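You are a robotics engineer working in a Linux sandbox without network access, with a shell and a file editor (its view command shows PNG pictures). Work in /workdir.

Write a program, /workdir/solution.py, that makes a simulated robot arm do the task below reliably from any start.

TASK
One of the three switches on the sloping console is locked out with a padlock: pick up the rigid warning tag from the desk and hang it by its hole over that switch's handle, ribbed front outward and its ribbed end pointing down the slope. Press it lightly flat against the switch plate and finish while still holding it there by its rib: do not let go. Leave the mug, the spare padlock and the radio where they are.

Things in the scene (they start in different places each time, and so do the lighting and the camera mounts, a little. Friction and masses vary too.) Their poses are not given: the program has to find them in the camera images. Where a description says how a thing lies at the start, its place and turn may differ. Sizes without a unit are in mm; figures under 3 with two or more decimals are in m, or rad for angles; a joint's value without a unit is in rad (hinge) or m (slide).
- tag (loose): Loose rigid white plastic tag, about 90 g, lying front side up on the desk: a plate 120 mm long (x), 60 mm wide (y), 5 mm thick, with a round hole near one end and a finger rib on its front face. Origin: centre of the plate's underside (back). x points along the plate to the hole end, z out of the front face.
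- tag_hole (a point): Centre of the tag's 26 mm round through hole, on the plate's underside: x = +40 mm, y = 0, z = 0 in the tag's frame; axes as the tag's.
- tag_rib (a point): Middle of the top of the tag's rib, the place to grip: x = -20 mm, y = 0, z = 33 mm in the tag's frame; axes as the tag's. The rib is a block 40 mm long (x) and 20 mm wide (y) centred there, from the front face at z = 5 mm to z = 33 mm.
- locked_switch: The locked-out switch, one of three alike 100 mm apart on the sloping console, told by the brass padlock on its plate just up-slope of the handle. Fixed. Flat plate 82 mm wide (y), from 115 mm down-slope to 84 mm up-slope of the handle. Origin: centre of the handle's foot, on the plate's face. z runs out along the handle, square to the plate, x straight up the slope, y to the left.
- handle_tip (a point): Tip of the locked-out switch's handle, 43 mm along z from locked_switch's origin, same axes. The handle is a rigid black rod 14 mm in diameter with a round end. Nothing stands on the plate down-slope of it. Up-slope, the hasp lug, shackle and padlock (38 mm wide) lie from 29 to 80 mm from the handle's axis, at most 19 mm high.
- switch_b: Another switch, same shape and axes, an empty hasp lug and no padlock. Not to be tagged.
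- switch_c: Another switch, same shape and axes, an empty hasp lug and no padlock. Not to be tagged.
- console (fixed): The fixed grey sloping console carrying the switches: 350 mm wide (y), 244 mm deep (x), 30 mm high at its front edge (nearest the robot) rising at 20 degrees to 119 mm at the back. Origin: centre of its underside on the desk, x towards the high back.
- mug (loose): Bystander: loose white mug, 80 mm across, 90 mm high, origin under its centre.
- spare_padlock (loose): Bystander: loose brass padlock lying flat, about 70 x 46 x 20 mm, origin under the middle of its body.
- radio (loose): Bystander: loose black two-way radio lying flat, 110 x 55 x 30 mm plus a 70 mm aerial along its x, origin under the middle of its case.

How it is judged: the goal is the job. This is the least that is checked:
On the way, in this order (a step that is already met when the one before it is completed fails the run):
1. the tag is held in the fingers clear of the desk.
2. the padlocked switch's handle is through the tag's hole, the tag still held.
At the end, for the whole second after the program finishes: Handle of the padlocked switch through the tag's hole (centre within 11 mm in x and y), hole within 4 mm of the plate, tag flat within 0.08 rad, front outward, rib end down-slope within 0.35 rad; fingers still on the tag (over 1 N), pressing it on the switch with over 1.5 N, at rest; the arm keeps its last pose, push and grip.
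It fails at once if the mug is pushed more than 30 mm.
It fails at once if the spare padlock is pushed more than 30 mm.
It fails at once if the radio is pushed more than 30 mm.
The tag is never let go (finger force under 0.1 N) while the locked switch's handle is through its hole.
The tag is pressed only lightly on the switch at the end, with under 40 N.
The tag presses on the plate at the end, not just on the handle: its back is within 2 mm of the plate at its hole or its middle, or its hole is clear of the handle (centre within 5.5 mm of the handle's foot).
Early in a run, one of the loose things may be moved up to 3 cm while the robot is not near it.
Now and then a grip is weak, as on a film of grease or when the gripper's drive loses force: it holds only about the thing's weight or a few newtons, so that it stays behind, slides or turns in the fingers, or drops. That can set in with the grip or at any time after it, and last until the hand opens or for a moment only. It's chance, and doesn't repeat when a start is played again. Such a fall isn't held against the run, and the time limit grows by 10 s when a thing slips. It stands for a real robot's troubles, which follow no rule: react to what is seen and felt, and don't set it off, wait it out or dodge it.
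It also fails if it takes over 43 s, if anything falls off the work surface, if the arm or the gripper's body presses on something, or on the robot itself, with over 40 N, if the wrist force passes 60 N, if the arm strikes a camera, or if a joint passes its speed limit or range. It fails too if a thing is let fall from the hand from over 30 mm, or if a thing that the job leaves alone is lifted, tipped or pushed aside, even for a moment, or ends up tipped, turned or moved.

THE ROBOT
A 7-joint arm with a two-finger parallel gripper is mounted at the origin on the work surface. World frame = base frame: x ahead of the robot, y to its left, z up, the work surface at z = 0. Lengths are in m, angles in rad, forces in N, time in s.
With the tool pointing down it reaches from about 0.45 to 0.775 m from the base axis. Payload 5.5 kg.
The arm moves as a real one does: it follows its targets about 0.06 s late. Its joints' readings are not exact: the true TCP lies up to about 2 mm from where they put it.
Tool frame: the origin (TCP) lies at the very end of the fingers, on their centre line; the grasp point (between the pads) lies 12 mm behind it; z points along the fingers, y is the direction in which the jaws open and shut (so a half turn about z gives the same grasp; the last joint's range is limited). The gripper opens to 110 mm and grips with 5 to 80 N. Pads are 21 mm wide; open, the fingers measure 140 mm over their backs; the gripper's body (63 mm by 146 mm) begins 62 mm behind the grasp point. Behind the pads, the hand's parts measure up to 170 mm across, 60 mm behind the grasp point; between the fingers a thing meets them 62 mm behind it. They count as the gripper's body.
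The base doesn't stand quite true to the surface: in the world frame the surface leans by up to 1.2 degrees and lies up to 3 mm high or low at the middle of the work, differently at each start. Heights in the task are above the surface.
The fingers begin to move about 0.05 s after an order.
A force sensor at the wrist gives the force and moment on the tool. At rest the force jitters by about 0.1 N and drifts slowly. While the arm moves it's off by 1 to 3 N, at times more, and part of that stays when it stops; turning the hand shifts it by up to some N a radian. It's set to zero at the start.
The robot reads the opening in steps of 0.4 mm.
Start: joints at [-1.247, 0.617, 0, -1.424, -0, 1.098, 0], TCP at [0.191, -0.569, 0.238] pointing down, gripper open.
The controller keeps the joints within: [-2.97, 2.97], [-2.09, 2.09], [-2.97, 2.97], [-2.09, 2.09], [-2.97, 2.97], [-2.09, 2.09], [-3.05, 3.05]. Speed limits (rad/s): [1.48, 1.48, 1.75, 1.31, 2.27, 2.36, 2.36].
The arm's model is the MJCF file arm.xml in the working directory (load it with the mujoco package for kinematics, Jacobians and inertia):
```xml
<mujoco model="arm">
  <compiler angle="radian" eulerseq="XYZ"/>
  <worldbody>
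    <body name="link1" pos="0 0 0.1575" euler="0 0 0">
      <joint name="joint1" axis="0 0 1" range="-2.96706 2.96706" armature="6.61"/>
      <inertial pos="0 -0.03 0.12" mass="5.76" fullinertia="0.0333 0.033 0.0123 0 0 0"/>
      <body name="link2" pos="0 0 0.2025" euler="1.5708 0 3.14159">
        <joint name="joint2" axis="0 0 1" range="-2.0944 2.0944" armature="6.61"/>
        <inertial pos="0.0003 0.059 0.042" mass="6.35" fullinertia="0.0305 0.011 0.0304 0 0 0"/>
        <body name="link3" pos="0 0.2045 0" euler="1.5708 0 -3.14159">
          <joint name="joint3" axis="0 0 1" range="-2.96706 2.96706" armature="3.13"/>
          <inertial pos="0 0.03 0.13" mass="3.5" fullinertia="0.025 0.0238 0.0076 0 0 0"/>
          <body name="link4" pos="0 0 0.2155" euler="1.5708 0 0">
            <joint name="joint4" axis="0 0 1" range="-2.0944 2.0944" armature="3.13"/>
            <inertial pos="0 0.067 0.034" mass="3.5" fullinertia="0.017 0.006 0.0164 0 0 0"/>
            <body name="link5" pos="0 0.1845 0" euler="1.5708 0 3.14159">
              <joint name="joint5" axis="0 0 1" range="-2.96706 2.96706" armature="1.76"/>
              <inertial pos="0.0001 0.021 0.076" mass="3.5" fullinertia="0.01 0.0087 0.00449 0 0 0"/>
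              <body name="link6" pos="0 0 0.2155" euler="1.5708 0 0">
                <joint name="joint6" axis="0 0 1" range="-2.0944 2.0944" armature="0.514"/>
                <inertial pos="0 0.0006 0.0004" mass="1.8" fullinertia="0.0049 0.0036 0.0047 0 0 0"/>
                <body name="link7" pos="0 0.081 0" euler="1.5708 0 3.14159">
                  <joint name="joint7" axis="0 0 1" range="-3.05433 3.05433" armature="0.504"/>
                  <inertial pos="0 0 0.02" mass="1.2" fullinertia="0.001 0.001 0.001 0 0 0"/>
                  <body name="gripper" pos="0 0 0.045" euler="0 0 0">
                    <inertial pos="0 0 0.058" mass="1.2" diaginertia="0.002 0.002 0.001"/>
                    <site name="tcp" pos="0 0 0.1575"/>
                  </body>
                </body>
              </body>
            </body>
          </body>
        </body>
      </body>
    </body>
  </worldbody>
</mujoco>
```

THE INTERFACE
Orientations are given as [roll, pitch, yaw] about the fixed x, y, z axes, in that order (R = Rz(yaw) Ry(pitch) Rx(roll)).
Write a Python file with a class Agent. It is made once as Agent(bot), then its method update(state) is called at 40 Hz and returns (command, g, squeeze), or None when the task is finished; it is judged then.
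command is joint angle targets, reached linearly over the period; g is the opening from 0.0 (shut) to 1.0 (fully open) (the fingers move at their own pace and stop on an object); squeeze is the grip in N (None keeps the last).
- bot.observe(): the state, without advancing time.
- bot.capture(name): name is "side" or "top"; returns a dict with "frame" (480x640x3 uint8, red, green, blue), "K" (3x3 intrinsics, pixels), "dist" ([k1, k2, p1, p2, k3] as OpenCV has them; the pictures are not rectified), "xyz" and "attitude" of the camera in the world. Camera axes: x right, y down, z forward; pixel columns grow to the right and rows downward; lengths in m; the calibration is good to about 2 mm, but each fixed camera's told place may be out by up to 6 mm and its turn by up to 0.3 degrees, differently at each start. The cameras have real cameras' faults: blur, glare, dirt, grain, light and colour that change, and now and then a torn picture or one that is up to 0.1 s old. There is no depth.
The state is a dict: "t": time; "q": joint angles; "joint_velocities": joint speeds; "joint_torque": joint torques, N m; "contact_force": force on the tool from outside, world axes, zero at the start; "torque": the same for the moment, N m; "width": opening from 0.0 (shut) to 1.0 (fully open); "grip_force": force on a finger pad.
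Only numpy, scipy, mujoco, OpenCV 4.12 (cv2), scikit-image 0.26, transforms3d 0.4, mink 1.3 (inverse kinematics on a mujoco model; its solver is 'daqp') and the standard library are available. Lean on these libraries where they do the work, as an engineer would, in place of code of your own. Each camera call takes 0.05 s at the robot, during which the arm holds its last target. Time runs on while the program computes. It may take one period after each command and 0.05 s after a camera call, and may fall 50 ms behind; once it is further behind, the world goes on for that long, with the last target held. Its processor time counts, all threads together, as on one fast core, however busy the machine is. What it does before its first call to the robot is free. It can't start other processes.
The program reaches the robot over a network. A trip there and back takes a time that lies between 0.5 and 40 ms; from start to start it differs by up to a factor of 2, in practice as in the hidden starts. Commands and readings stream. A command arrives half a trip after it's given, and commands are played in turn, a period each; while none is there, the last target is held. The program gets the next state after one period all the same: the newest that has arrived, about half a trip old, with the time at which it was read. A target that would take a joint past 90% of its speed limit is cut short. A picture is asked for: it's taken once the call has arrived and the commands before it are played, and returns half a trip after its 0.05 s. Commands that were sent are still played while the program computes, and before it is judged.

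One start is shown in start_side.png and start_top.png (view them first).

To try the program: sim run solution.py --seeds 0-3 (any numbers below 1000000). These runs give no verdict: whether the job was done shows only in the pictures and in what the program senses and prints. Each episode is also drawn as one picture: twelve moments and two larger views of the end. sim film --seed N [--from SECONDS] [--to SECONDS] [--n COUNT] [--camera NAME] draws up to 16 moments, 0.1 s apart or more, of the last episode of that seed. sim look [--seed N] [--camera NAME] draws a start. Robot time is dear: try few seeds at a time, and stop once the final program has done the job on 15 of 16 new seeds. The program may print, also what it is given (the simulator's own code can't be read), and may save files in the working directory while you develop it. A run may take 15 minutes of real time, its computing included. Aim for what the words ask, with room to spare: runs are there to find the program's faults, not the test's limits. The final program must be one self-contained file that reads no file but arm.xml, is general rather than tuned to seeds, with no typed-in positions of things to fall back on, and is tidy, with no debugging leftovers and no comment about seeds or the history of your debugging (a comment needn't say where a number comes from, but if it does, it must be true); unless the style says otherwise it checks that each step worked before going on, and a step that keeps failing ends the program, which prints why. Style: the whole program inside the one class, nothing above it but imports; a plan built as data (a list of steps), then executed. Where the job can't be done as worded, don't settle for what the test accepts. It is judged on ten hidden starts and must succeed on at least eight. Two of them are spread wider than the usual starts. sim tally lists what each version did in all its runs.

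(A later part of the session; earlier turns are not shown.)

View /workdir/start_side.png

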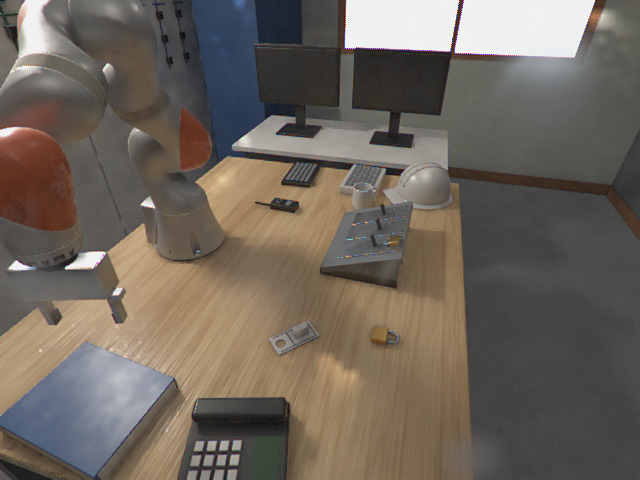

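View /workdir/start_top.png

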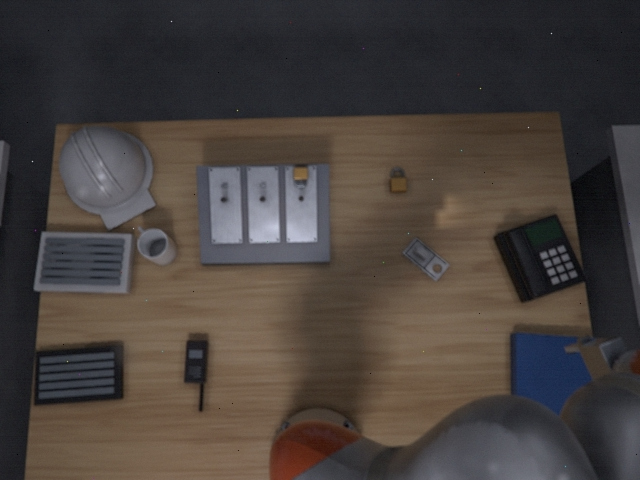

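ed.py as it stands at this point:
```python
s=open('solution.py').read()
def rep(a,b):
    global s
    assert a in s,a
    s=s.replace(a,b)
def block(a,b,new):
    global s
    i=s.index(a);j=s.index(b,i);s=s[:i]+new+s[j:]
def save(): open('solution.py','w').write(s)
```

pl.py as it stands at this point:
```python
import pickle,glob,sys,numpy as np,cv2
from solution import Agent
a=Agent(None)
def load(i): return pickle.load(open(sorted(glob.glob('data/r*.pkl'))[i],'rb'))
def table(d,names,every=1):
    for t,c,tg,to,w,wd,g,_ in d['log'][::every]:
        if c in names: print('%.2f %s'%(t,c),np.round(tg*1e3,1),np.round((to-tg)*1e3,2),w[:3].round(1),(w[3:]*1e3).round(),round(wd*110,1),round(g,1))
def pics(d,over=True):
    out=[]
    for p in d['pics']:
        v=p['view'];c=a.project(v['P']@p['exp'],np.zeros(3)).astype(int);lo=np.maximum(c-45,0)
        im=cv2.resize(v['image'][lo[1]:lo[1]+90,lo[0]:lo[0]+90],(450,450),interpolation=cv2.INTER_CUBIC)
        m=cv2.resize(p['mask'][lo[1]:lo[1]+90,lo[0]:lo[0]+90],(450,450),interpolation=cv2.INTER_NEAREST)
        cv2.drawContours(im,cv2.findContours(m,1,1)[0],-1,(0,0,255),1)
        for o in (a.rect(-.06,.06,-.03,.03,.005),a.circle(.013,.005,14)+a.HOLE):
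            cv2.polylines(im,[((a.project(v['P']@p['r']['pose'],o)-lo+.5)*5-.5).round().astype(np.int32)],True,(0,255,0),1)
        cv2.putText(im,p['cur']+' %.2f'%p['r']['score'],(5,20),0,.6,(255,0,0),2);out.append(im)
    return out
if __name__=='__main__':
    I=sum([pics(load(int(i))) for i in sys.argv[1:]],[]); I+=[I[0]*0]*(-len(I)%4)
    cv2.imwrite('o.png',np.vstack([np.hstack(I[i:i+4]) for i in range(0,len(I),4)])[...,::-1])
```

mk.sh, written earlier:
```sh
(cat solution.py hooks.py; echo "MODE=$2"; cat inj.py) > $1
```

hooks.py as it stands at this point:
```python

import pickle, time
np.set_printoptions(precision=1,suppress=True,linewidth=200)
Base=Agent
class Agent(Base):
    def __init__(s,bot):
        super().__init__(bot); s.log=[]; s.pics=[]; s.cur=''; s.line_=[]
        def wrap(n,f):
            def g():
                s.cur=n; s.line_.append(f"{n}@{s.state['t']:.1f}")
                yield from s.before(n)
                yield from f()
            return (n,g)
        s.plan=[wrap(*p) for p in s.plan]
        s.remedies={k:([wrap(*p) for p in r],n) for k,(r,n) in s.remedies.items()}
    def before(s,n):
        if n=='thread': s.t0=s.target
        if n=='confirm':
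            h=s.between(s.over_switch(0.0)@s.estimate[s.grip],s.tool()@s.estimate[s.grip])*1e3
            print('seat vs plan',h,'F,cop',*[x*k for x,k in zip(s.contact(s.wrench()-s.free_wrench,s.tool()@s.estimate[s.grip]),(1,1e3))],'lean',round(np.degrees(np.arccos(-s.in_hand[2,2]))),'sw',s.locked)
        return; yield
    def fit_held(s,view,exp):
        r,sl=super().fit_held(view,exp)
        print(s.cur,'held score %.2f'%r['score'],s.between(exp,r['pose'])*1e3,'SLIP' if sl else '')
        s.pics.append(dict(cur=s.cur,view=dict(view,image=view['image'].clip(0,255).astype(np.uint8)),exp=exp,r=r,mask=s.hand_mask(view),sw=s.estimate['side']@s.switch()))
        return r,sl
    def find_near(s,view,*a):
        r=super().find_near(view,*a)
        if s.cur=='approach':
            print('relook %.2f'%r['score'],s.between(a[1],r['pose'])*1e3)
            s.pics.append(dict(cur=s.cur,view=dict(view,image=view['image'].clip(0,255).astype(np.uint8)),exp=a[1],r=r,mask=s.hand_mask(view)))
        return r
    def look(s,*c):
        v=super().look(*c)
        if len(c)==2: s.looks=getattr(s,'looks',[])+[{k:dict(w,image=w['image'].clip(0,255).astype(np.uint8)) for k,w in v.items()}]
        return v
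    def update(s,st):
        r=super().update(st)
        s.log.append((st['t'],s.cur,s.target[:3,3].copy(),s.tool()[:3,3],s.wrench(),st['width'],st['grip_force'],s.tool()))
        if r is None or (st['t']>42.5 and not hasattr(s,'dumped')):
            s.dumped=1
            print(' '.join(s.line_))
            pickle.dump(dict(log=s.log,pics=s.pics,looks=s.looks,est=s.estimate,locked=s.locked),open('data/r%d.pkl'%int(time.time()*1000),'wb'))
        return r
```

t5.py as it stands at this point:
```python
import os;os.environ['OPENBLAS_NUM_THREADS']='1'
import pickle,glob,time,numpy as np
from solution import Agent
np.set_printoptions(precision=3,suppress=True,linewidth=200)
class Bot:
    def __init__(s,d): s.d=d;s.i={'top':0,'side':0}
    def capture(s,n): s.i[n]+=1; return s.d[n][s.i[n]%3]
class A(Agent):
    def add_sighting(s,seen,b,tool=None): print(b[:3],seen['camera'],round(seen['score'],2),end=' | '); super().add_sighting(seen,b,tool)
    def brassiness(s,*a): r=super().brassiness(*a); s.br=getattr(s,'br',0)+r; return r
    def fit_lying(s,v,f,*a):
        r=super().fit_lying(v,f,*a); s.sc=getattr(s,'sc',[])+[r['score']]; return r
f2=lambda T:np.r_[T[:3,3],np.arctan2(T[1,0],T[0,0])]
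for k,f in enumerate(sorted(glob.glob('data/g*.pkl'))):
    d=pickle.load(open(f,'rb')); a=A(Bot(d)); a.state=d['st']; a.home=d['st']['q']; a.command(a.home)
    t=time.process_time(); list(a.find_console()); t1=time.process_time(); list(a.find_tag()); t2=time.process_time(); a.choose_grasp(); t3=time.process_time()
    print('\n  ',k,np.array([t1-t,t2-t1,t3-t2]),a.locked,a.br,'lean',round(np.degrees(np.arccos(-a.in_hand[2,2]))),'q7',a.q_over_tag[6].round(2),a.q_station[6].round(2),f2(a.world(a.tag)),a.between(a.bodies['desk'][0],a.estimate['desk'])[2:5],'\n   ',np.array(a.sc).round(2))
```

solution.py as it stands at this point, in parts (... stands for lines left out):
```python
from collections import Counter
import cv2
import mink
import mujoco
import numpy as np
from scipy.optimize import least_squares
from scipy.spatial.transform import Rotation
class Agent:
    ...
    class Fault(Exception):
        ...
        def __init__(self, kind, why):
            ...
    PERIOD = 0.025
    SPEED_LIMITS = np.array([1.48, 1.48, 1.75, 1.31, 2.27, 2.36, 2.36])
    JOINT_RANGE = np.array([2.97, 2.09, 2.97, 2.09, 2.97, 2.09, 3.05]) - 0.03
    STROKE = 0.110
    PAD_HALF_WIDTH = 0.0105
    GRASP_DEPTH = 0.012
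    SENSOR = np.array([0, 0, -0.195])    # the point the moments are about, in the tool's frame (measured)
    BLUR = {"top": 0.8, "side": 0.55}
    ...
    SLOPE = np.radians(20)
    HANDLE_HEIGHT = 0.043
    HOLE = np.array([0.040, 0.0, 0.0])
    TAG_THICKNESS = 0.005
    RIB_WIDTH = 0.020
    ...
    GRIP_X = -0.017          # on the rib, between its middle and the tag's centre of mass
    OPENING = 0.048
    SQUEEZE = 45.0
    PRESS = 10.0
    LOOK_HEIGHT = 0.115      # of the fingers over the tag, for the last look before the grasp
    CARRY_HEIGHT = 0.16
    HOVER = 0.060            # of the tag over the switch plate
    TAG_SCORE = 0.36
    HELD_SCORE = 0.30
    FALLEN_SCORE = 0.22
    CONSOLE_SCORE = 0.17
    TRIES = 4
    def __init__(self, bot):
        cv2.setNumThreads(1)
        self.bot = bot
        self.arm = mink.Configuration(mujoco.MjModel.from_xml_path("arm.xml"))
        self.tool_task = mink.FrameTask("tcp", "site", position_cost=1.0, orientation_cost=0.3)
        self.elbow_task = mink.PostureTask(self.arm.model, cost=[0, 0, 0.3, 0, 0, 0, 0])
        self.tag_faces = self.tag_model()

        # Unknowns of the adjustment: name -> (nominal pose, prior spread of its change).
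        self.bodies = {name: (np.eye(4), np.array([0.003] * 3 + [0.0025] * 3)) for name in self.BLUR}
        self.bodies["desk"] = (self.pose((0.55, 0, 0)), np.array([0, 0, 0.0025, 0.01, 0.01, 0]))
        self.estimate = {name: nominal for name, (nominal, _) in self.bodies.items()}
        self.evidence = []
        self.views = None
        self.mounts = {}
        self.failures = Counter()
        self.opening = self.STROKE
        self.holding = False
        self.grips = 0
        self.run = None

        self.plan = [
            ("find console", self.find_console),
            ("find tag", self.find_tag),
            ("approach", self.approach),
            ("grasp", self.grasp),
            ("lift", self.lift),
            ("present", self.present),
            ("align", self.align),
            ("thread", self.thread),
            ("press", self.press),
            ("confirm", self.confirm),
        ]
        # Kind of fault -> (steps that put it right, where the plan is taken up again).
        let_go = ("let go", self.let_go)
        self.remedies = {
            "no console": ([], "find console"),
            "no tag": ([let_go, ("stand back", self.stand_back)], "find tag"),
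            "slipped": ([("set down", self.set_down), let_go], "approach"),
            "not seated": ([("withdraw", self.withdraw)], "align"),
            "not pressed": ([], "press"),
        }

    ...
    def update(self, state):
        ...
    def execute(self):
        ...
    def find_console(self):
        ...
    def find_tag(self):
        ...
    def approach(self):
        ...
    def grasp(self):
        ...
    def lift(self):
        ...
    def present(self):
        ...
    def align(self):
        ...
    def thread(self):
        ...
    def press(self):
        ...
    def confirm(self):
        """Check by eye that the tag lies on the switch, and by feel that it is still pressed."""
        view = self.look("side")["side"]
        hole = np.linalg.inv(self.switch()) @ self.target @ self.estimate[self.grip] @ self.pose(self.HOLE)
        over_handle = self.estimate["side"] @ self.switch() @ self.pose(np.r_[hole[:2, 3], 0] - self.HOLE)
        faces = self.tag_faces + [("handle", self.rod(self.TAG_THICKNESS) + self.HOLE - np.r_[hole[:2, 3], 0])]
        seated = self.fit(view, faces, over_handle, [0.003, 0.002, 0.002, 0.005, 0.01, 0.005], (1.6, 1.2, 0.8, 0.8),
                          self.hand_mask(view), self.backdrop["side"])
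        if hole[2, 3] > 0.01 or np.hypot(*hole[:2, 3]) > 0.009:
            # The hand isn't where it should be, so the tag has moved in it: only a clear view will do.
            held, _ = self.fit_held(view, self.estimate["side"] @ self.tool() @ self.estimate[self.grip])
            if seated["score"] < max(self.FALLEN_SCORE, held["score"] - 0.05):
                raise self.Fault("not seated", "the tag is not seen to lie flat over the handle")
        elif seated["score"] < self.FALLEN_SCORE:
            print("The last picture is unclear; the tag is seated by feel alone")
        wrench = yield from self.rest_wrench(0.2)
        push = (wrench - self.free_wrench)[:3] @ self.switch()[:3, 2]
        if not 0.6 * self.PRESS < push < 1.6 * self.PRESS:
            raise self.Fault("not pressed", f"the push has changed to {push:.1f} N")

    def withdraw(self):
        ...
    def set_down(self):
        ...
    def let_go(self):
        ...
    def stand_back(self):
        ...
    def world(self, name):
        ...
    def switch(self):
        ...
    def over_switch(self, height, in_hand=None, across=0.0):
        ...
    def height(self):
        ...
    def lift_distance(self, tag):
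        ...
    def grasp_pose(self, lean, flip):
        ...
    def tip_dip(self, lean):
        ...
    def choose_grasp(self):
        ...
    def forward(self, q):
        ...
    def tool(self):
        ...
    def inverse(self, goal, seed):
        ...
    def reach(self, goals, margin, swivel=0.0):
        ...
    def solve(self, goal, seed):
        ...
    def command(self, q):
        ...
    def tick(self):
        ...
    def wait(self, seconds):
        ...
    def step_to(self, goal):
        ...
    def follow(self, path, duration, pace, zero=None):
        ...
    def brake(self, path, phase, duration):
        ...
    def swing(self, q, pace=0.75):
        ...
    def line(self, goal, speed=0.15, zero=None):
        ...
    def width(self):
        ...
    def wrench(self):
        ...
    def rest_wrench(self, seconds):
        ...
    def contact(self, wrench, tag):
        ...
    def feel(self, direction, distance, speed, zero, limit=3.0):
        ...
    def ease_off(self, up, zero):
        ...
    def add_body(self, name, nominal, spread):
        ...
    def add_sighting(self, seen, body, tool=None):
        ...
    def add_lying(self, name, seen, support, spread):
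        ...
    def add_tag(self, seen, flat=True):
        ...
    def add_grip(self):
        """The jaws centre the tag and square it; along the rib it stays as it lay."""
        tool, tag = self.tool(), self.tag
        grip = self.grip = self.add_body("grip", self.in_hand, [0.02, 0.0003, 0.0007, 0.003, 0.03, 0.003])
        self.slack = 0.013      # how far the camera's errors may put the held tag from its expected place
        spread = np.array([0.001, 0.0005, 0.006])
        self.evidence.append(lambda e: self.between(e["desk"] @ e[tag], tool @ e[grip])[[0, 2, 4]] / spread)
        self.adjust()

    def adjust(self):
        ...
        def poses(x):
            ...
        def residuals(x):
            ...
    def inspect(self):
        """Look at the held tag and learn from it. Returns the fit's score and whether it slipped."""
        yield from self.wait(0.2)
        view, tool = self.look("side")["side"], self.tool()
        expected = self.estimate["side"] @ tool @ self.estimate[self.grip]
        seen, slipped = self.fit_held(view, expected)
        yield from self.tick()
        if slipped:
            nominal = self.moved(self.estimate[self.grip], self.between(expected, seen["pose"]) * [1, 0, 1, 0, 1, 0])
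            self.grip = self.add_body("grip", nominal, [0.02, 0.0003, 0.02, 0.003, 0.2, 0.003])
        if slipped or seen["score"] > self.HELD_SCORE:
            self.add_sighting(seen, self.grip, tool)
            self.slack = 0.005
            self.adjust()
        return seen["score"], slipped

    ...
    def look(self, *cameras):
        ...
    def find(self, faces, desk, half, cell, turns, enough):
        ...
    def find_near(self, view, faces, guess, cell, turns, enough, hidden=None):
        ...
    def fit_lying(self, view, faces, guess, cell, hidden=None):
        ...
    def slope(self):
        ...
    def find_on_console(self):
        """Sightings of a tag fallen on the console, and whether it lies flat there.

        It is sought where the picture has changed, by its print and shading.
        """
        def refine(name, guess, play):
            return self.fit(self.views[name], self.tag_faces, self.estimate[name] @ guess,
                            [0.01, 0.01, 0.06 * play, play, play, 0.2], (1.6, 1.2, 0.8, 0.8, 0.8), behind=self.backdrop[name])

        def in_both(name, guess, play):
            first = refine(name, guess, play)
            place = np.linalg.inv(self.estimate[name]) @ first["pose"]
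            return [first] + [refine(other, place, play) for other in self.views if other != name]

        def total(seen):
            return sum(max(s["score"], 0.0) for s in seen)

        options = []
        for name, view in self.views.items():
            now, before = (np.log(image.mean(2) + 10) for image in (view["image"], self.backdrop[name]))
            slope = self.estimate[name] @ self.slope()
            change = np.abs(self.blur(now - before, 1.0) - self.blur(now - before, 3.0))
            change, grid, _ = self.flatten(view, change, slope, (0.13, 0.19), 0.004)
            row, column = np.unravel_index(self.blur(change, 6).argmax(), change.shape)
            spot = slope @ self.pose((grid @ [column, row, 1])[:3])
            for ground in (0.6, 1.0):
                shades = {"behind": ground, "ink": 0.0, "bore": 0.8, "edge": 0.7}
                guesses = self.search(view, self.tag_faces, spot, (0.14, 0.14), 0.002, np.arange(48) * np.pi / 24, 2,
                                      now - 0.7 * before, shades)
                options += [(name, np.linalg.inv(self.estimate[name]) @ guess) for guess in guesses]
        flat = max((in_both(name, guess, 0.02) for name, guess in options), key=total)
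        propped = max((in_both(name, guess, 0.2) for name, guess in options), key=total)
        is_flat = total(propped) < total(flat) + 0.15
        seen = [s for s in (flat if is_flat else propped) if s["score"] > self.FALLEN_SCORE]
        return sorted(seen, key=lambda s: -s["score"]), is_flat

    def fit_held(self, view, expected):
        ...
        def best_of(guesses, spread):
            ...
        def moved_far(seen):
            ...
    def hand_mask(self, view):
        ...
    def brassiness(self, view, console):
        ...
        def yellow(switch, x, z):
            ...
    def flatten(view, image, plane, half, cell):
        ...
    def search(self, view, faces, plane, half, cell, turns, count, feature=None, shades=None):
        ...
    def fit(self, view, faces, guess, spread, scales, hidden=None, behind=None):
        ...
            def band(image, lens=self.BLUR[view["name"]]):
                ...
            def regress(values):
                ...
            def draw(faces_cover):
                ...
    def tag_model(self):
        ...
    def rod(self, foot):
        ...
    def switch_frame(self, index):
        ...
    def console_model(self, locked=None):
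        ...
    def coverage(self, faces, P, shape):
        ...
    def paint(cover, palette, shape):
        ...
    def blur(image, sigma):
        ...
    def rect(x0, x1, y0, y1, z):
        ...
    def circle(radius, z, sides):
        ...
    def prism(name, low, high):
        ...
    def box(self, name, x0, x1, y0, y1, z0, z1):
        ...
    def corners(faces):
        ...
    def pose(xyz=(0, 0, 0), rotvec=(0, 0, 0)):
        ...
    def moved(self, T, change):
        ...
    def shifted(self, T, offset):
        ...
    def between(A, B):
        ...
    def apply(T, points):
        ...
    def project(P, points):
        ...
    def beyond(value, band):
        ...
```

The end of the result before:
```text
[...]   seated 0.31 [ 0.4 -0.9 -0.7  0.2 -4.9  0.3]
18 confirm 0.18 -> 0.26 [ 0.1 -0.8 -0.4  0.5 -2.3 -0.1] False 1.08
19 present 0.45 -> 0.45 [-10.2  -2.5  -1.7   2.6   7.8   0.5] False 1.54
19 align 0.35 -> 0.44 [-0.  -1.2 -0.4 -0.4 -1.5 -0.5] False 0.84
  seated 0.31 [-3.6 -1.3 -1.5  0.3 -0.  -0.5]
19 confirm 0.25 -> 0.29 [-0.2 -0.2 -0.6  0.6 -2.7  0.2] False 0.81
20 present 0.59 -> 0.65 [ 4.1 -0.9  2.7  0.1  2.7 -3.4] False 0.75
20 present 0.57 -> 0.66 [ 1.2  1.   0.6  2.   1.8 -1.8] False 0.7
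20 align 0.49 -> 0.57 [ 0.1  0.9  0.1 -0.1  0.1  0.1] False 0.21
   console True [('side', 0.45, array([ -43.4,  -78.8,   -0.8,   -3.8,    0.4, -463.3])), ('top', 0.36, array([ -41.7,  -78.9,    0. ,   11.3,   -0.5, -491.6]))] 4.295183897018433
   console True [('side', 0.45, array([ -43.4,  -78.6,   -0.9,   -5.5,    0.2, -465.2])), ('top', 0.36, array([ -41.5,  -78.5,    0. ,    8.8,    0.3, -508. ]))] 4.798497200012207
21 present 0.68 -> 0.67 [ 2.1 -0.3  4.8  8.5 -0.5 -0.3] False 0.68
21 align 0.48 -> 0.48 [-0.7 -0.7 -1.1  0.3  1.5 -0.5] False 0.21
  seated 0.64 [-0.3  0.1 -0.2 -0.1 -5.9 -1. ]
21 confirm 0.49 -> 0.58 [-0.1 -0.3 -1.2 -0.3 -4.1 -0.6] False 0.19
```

```bash
cd /workdir; python3 - <<'E'
from ed import *
block("        flat = max((in_both","        is_flat =",'''        ranked = sorted(((in_both(name, guess, 0.02), name, guess) for name, guess in options), key=lambda o: -total(o[0]))
        flat = ranked[0][0]
        propped = max((in_both(name, guess, 0.2) for _, name, guess in ranked[:2]), key=total)
''')
block("        if hole[2, 3] > 0.01 or","        wrench = yield from self.rest_wrench(0.2)",'''        displaced = hole[2, 3] > 0.01 or np.hypot(*hole[:2, 3]) > 0.009
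        unclear = seated["score"] < self.FALLEN_SCORE
        if displaced or unclear:
            held, _ = self.fit_held(view, self.estimate["side"] @ self.tool() @ self.estimate[self.grip])
            if (displaced and unclear) or held["score"] > max(self.HELD_SCORE, seated["score"] + 0.1):
                raise self.Fault("not seated", "the tag is not seen to lie flat over the handle")
            if unclear:
                print("The last picture is unclear; the tag is seated by feel alone")
''')
s=open('hooks.py').read()
s=s.replace("    def find_near(","""    def fit(s,view,faces,guess,*a,**k):
        r=super().fit(view,faces,guess,*a,**k)
        if faces[-1][0]=='handle':
            print('seated %.2f'%r['score'])
            s.pics.append(dict(cur=s.cur,view=dict(view,image=view['image'].clip(0,255).astype(np.uint8)),exp=guess,r=r,mask=s.hand_mask(view)))
        return r
    def find_near(""")
open('hooks.py','w').write(s)
save()
E
sh mk.sh d1.py "('drop','present',12,3,20.8)"; sh mk.sh d4.py "('drop','thread',5,8,30)";  sh mk.sh d5.py "('drop','align',40,2,21.5)"; sh mk.sh d3.py "('drop','press',10,2,21.5)"
for p in "d1.py 11" "d4.py 10" "d5.py 12" "d3.py 13"; do set -- $p; sim run $1 --seeds $2; done; python3 pl.py -4 -3 -2 -1
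```

View /workdir/o.png

```text
seed 11: ran (34.68 s, 4.03 s of it while the program computed)
  peaks (forces smoothed over 0.04 s; joint_speed as a share of its limit): {'wrist_N': 11.86, 'joint_speed': 0.75}
  printed:
    relook 0.59 [ -0.1   0.   -0.    0.   -0.  -11. ]
    10.3 s, present: the tag has left the fingers
    relook 0.56 [ 0.1  0.2 -0.  -0.   0.  -4.7]
    present held score 0.39 [-6.7 -2.7 -1.9 -0.1  3.  -2.1] 
    align held score 0.45 [-0.9 -2.5 -0.   2.8 -0.3 -2.3] 
    seat vs plan [-0.  -0.  -0.3 -0.1  0.2  0. ] F,cop [-0.2 -1.7 10.1] [-6.8 23.7] lean 15 sw 2
    seated 0.31
    33.4 s: the tag hangs on the locked switch and is held against its plate
    find console@0.0 find tag@0.0 approach@1.2 grasp@3.2 lift@8.3 present@9.6 let go@10.3 stand back@10.4 find tag@12.0 approach@12.0 grasp@15.6 lift@20.2 present@21.5 align@24.4 thread@26.5 press@28.8 confirm@32.9
seed 11 drawn, picture: /workdir/pics/film_39_11.png
1 run
seed 10: ran (36.9 s, 4.01 s of it while the program computed)
  peaks (forces smoothed over 0.04 s; joint_speed as a share of its limit): {'wrist_N': 24.42, 'joint_speed': 0.75}
  printed:
    relook 0.58 [-0.2  0.2  0.   0.   0.   0.3]
    present held score 0.51 [-7.1  1.   5.8  1.   0.8  0.7] 
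    align held score 0.39 [-0.1 -1.   2.9  0.4  3.4 -1.3] 
    14.9 s, thread: the tag has left the fingers
    present held score 0.42 [ 2.2 -1.2  1.7 -2.4  7.9 -2.9] 
    align held score 0.44 [ 1.3 -1.1  1.5  1.5  1.3 -0.3] 
    seat vs plan [-0.  -0.   0.7 -0.1  0.2  0. ] F,cop [-1.7 -1.2 10.4] [-30.6  21.8] lean 0 sw 1
    seated 0.29
    35.6 s: the tag hangs on the locked switch and is held against its plate
    find console@0.0 find tag@0.0 approach@0.9 grasp@3.8 lift@7.7 present@8.9 align@11.8 thread@14.4 let go@14.9 stand back@15.6 find tag@17.6 approach@17.7 grasp@21.9 lift@25.9 present@26.5 align@27.6 thread@28.8 press@31.1 confirm@35.1
seed 10 drawn, picture: /workdir/pics/film_40_10.png
1 run
seed 12: ran (40.23 s, 1.81 s of it while the program computed)
  peaks (forces smoothed over 0.04 s; joint_speed as a share of its limit): {'wrist_N': 14.88, 'joint_speed': 0.74}
  printed:
    relook 0.67 [ 0.3 -0.1  0.   0.  -0.   0.5]
    present held score 0.67 [ 1.7  0.1  4.5  8.4 -1.  -0.1] 
    align held score 0.54 [ -3.4  -3.4 -11.3   0.6  25.4  -0.5] SLIP
    12.8 s, align: the tag has slipped too far in the fingers to hang it
    relook 0.67 [-3.5 -2.7 -0.   0.  -0.  -0.3]
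    present held score 0.63 [ -1.5   0.5  -6.4  -6.8  32.3 -15.1] 
    align held score 0.54 [-1.3 -3.1 -1.8  0.4 75.7 -4.6] SLIP
    seat vs plan [ 0.   0.1  1.6 -0.   3.8  0. ] F,cop [-1.3 -1.1 10.6] [-35.2  -6.6] lean 5 sw 0
    seated 0.62
    38.9 s: the tag hangs on the locked switch and is held against its plate
    find console@0.0 find tag@0.0 approach@0.9 grasp@2.2 lift@6.4 present@7.6 align@9.9 set down@12.8 let go@19.5 approach@20.7 grasp@21.4 lift@25.6 present@26.8 align@29.1 thread@32.3 press@34.6 confirm@38.4
seed 12 drawn, picture: /workdir/pics/film_41_12.png
1 run
seed 13: ran (20.0 s, 1.68 s of it while the program computed)
  peaks (forces smoothed over 0.04 s; joint_speed as a share of its limit): {'wrist_N': 10.37, 'joint_speed': 0.73}
  printed:
    relook 0.58 [26.6 -4.4 -0.  -0.  -0.  -0. ]
    present held score 0.66 [ 6.2 -2.   6.8  4.7  0.3  2.7] 
    align held score 0.57 [ 0.2  1.2  1.1  0.8 -2.7  1.1] 
    seat vs plan [ 0.   0.1 12.8  0.1 -1.2  0.1] F,cop [-1.4  0.2  8.9] [ 11.9 -32.5] lean 0 sw 0
    seated 0.26
    confirm held score -0.21 [-0.3 -1.8 -2.8 -0.3  1.7 -0.7] 
    18.7 s: the tag hangs on the locked switch and is held against its plate
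    find console@0.0 find tag@0.0 approach@1.1 grasp@3.0 lift@6.6 present@7.9 align@10.6 thread@13.3 press@15.6 confirm@17.8
seed 13 drawn, picture: /workdir/pics/film_42_13.png
1 run
```

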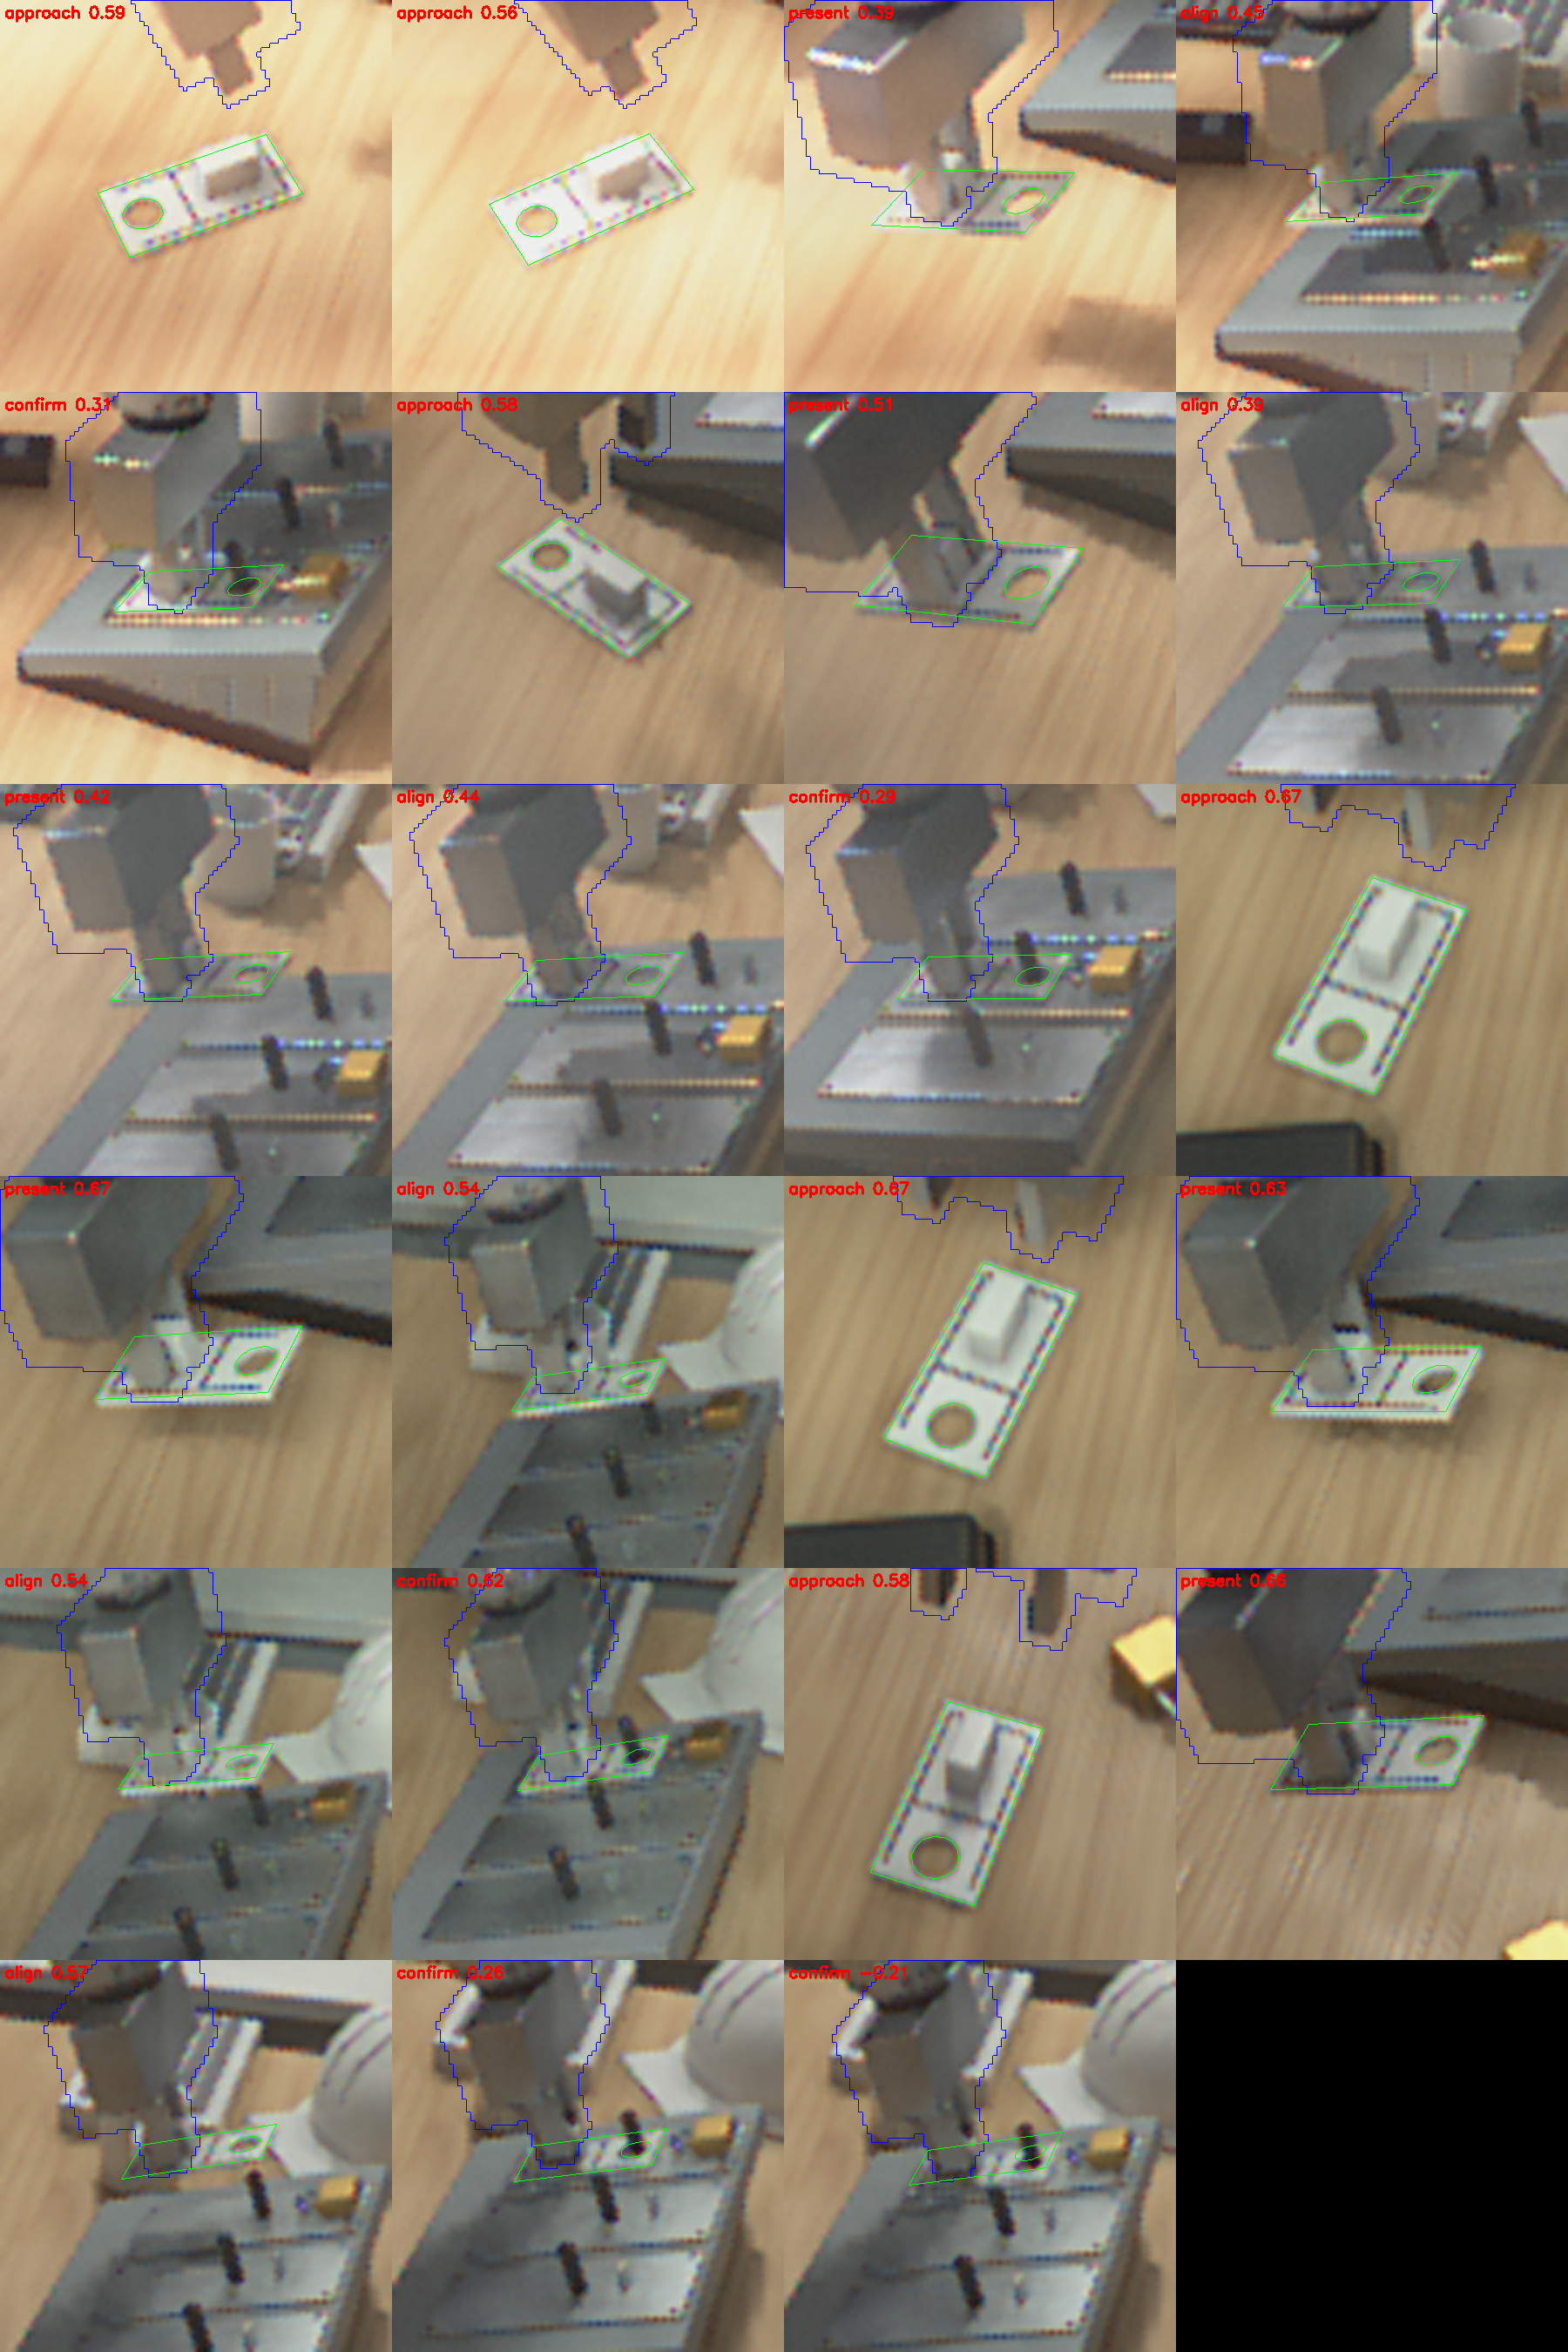

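```bash
cd /workdir; python3 - <<'E'
from ed import *
rep("        self.slack = 0.013      # how far the camera's errors may put the held tag from its expected place\n","")
rep("        self.grips = 0\n","        self.grips = 0\n        self.slack = 0.013       # how far the camera's errors may put a held tag from its expected place\n")
rep("self.slack = 0.005","self.slack = 0.0055")
save()
E
cat > t7.py <<'E'
import os;os.environ['OPENBLAS_NUM_THREADS']='1'
import numpy as np,collections,sys
from solution import Agent
np.set_printoptions(precision=3,suppress=True,linewidth=200)
a=Agent(None); a.home=np.array([-1.247,.617,0,-1.424,0,1.098,0]); a.command(a.home); a.on_console=False; a.tag='t'; a.estimate['desk']=np.eye(4)
rng=np.random.default_rng(0)
for name,lo,hi in (('usual',[.475,-.03,-.2,.42,-.47,-3.14],[.655,.21,.2,.61,-.18,3.14]),('wide',[.44,-.07,-.3,.38,-.53,-3.14],[.70,.26,.3,.66,-.14,3.14])):
  C=collections.Counter();worst=[]
  for k in range(400):
    p=rng.uniform(lo,hi)
    if p[1]-p[4]<.26 or not .45<np.hypot(p[3],p[4])<.775: continue
    a.locked=rng.integers(3); a.estimate['console']=a.pose((p[0],p[1],0),(0,0,p[2])); a.estimate['t']=a.pose((p[3],p[4],0),(0,0,p[5]))
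    try: a.choose_grasp()
    except a.Fault: C['fail']+=1; print(name,p,a.locked); continue
    C[round(np.degrees(np.arccos(-a.in_hand[2,2])))]+=1
    ql=a.solve(a.estimate['t']@a.pose((0,0,.16))@np.linalg.inv(a.in_hand),a.q_over_tag)
    pts=a.rect(-.06,.06,-.03,.03,0); cl=1; zmin=1
    for s in np.linspace(0,1,20):
        P=a.apply(a.forward(ql+s*(a.q_station-ql))@a.in_hand,pts); zmin=min(zmin,P[:,2].min())
        Q=a.apply(np.linalg.inv(a.estimate['console']),P)
        for q in Q:
            if abs(q[0])<.135 and abs(q[1])<.185: cl=min(cl,q[2]-(.03+(q[0]+.122)*.364))
    z0=min(a.forward(a.home+s*(a.q_over_tag-a.home))[2,3] for s in np.linspace(0,1,20))
    worst.append((cl,zmin,z0))
  print(name,dict(C),np.min(worst,0))
E
python3 t7.py
```

```text
usual {0: 176, 25: 16, 20: 41, 10: 51, 5: 47, 15: 35, 30: 3} [1.   0.1  0.12]
wide [ 0.457  0.127 -0.293  0.406 -0.472  3.028] 0
wide [ 0.464  0.183 -0.222  0.469 -0.411 -0.91 ] 2
wide [ 0.443  0.051 -0.055  0.435 -0.253  2.839] 2
wide {10: 26, 0: 150, 30: 21, 25: 29, 5: 27, 15: 24, 20: 34, 'fail': 3} [1.    0.093 0.12 ]
```

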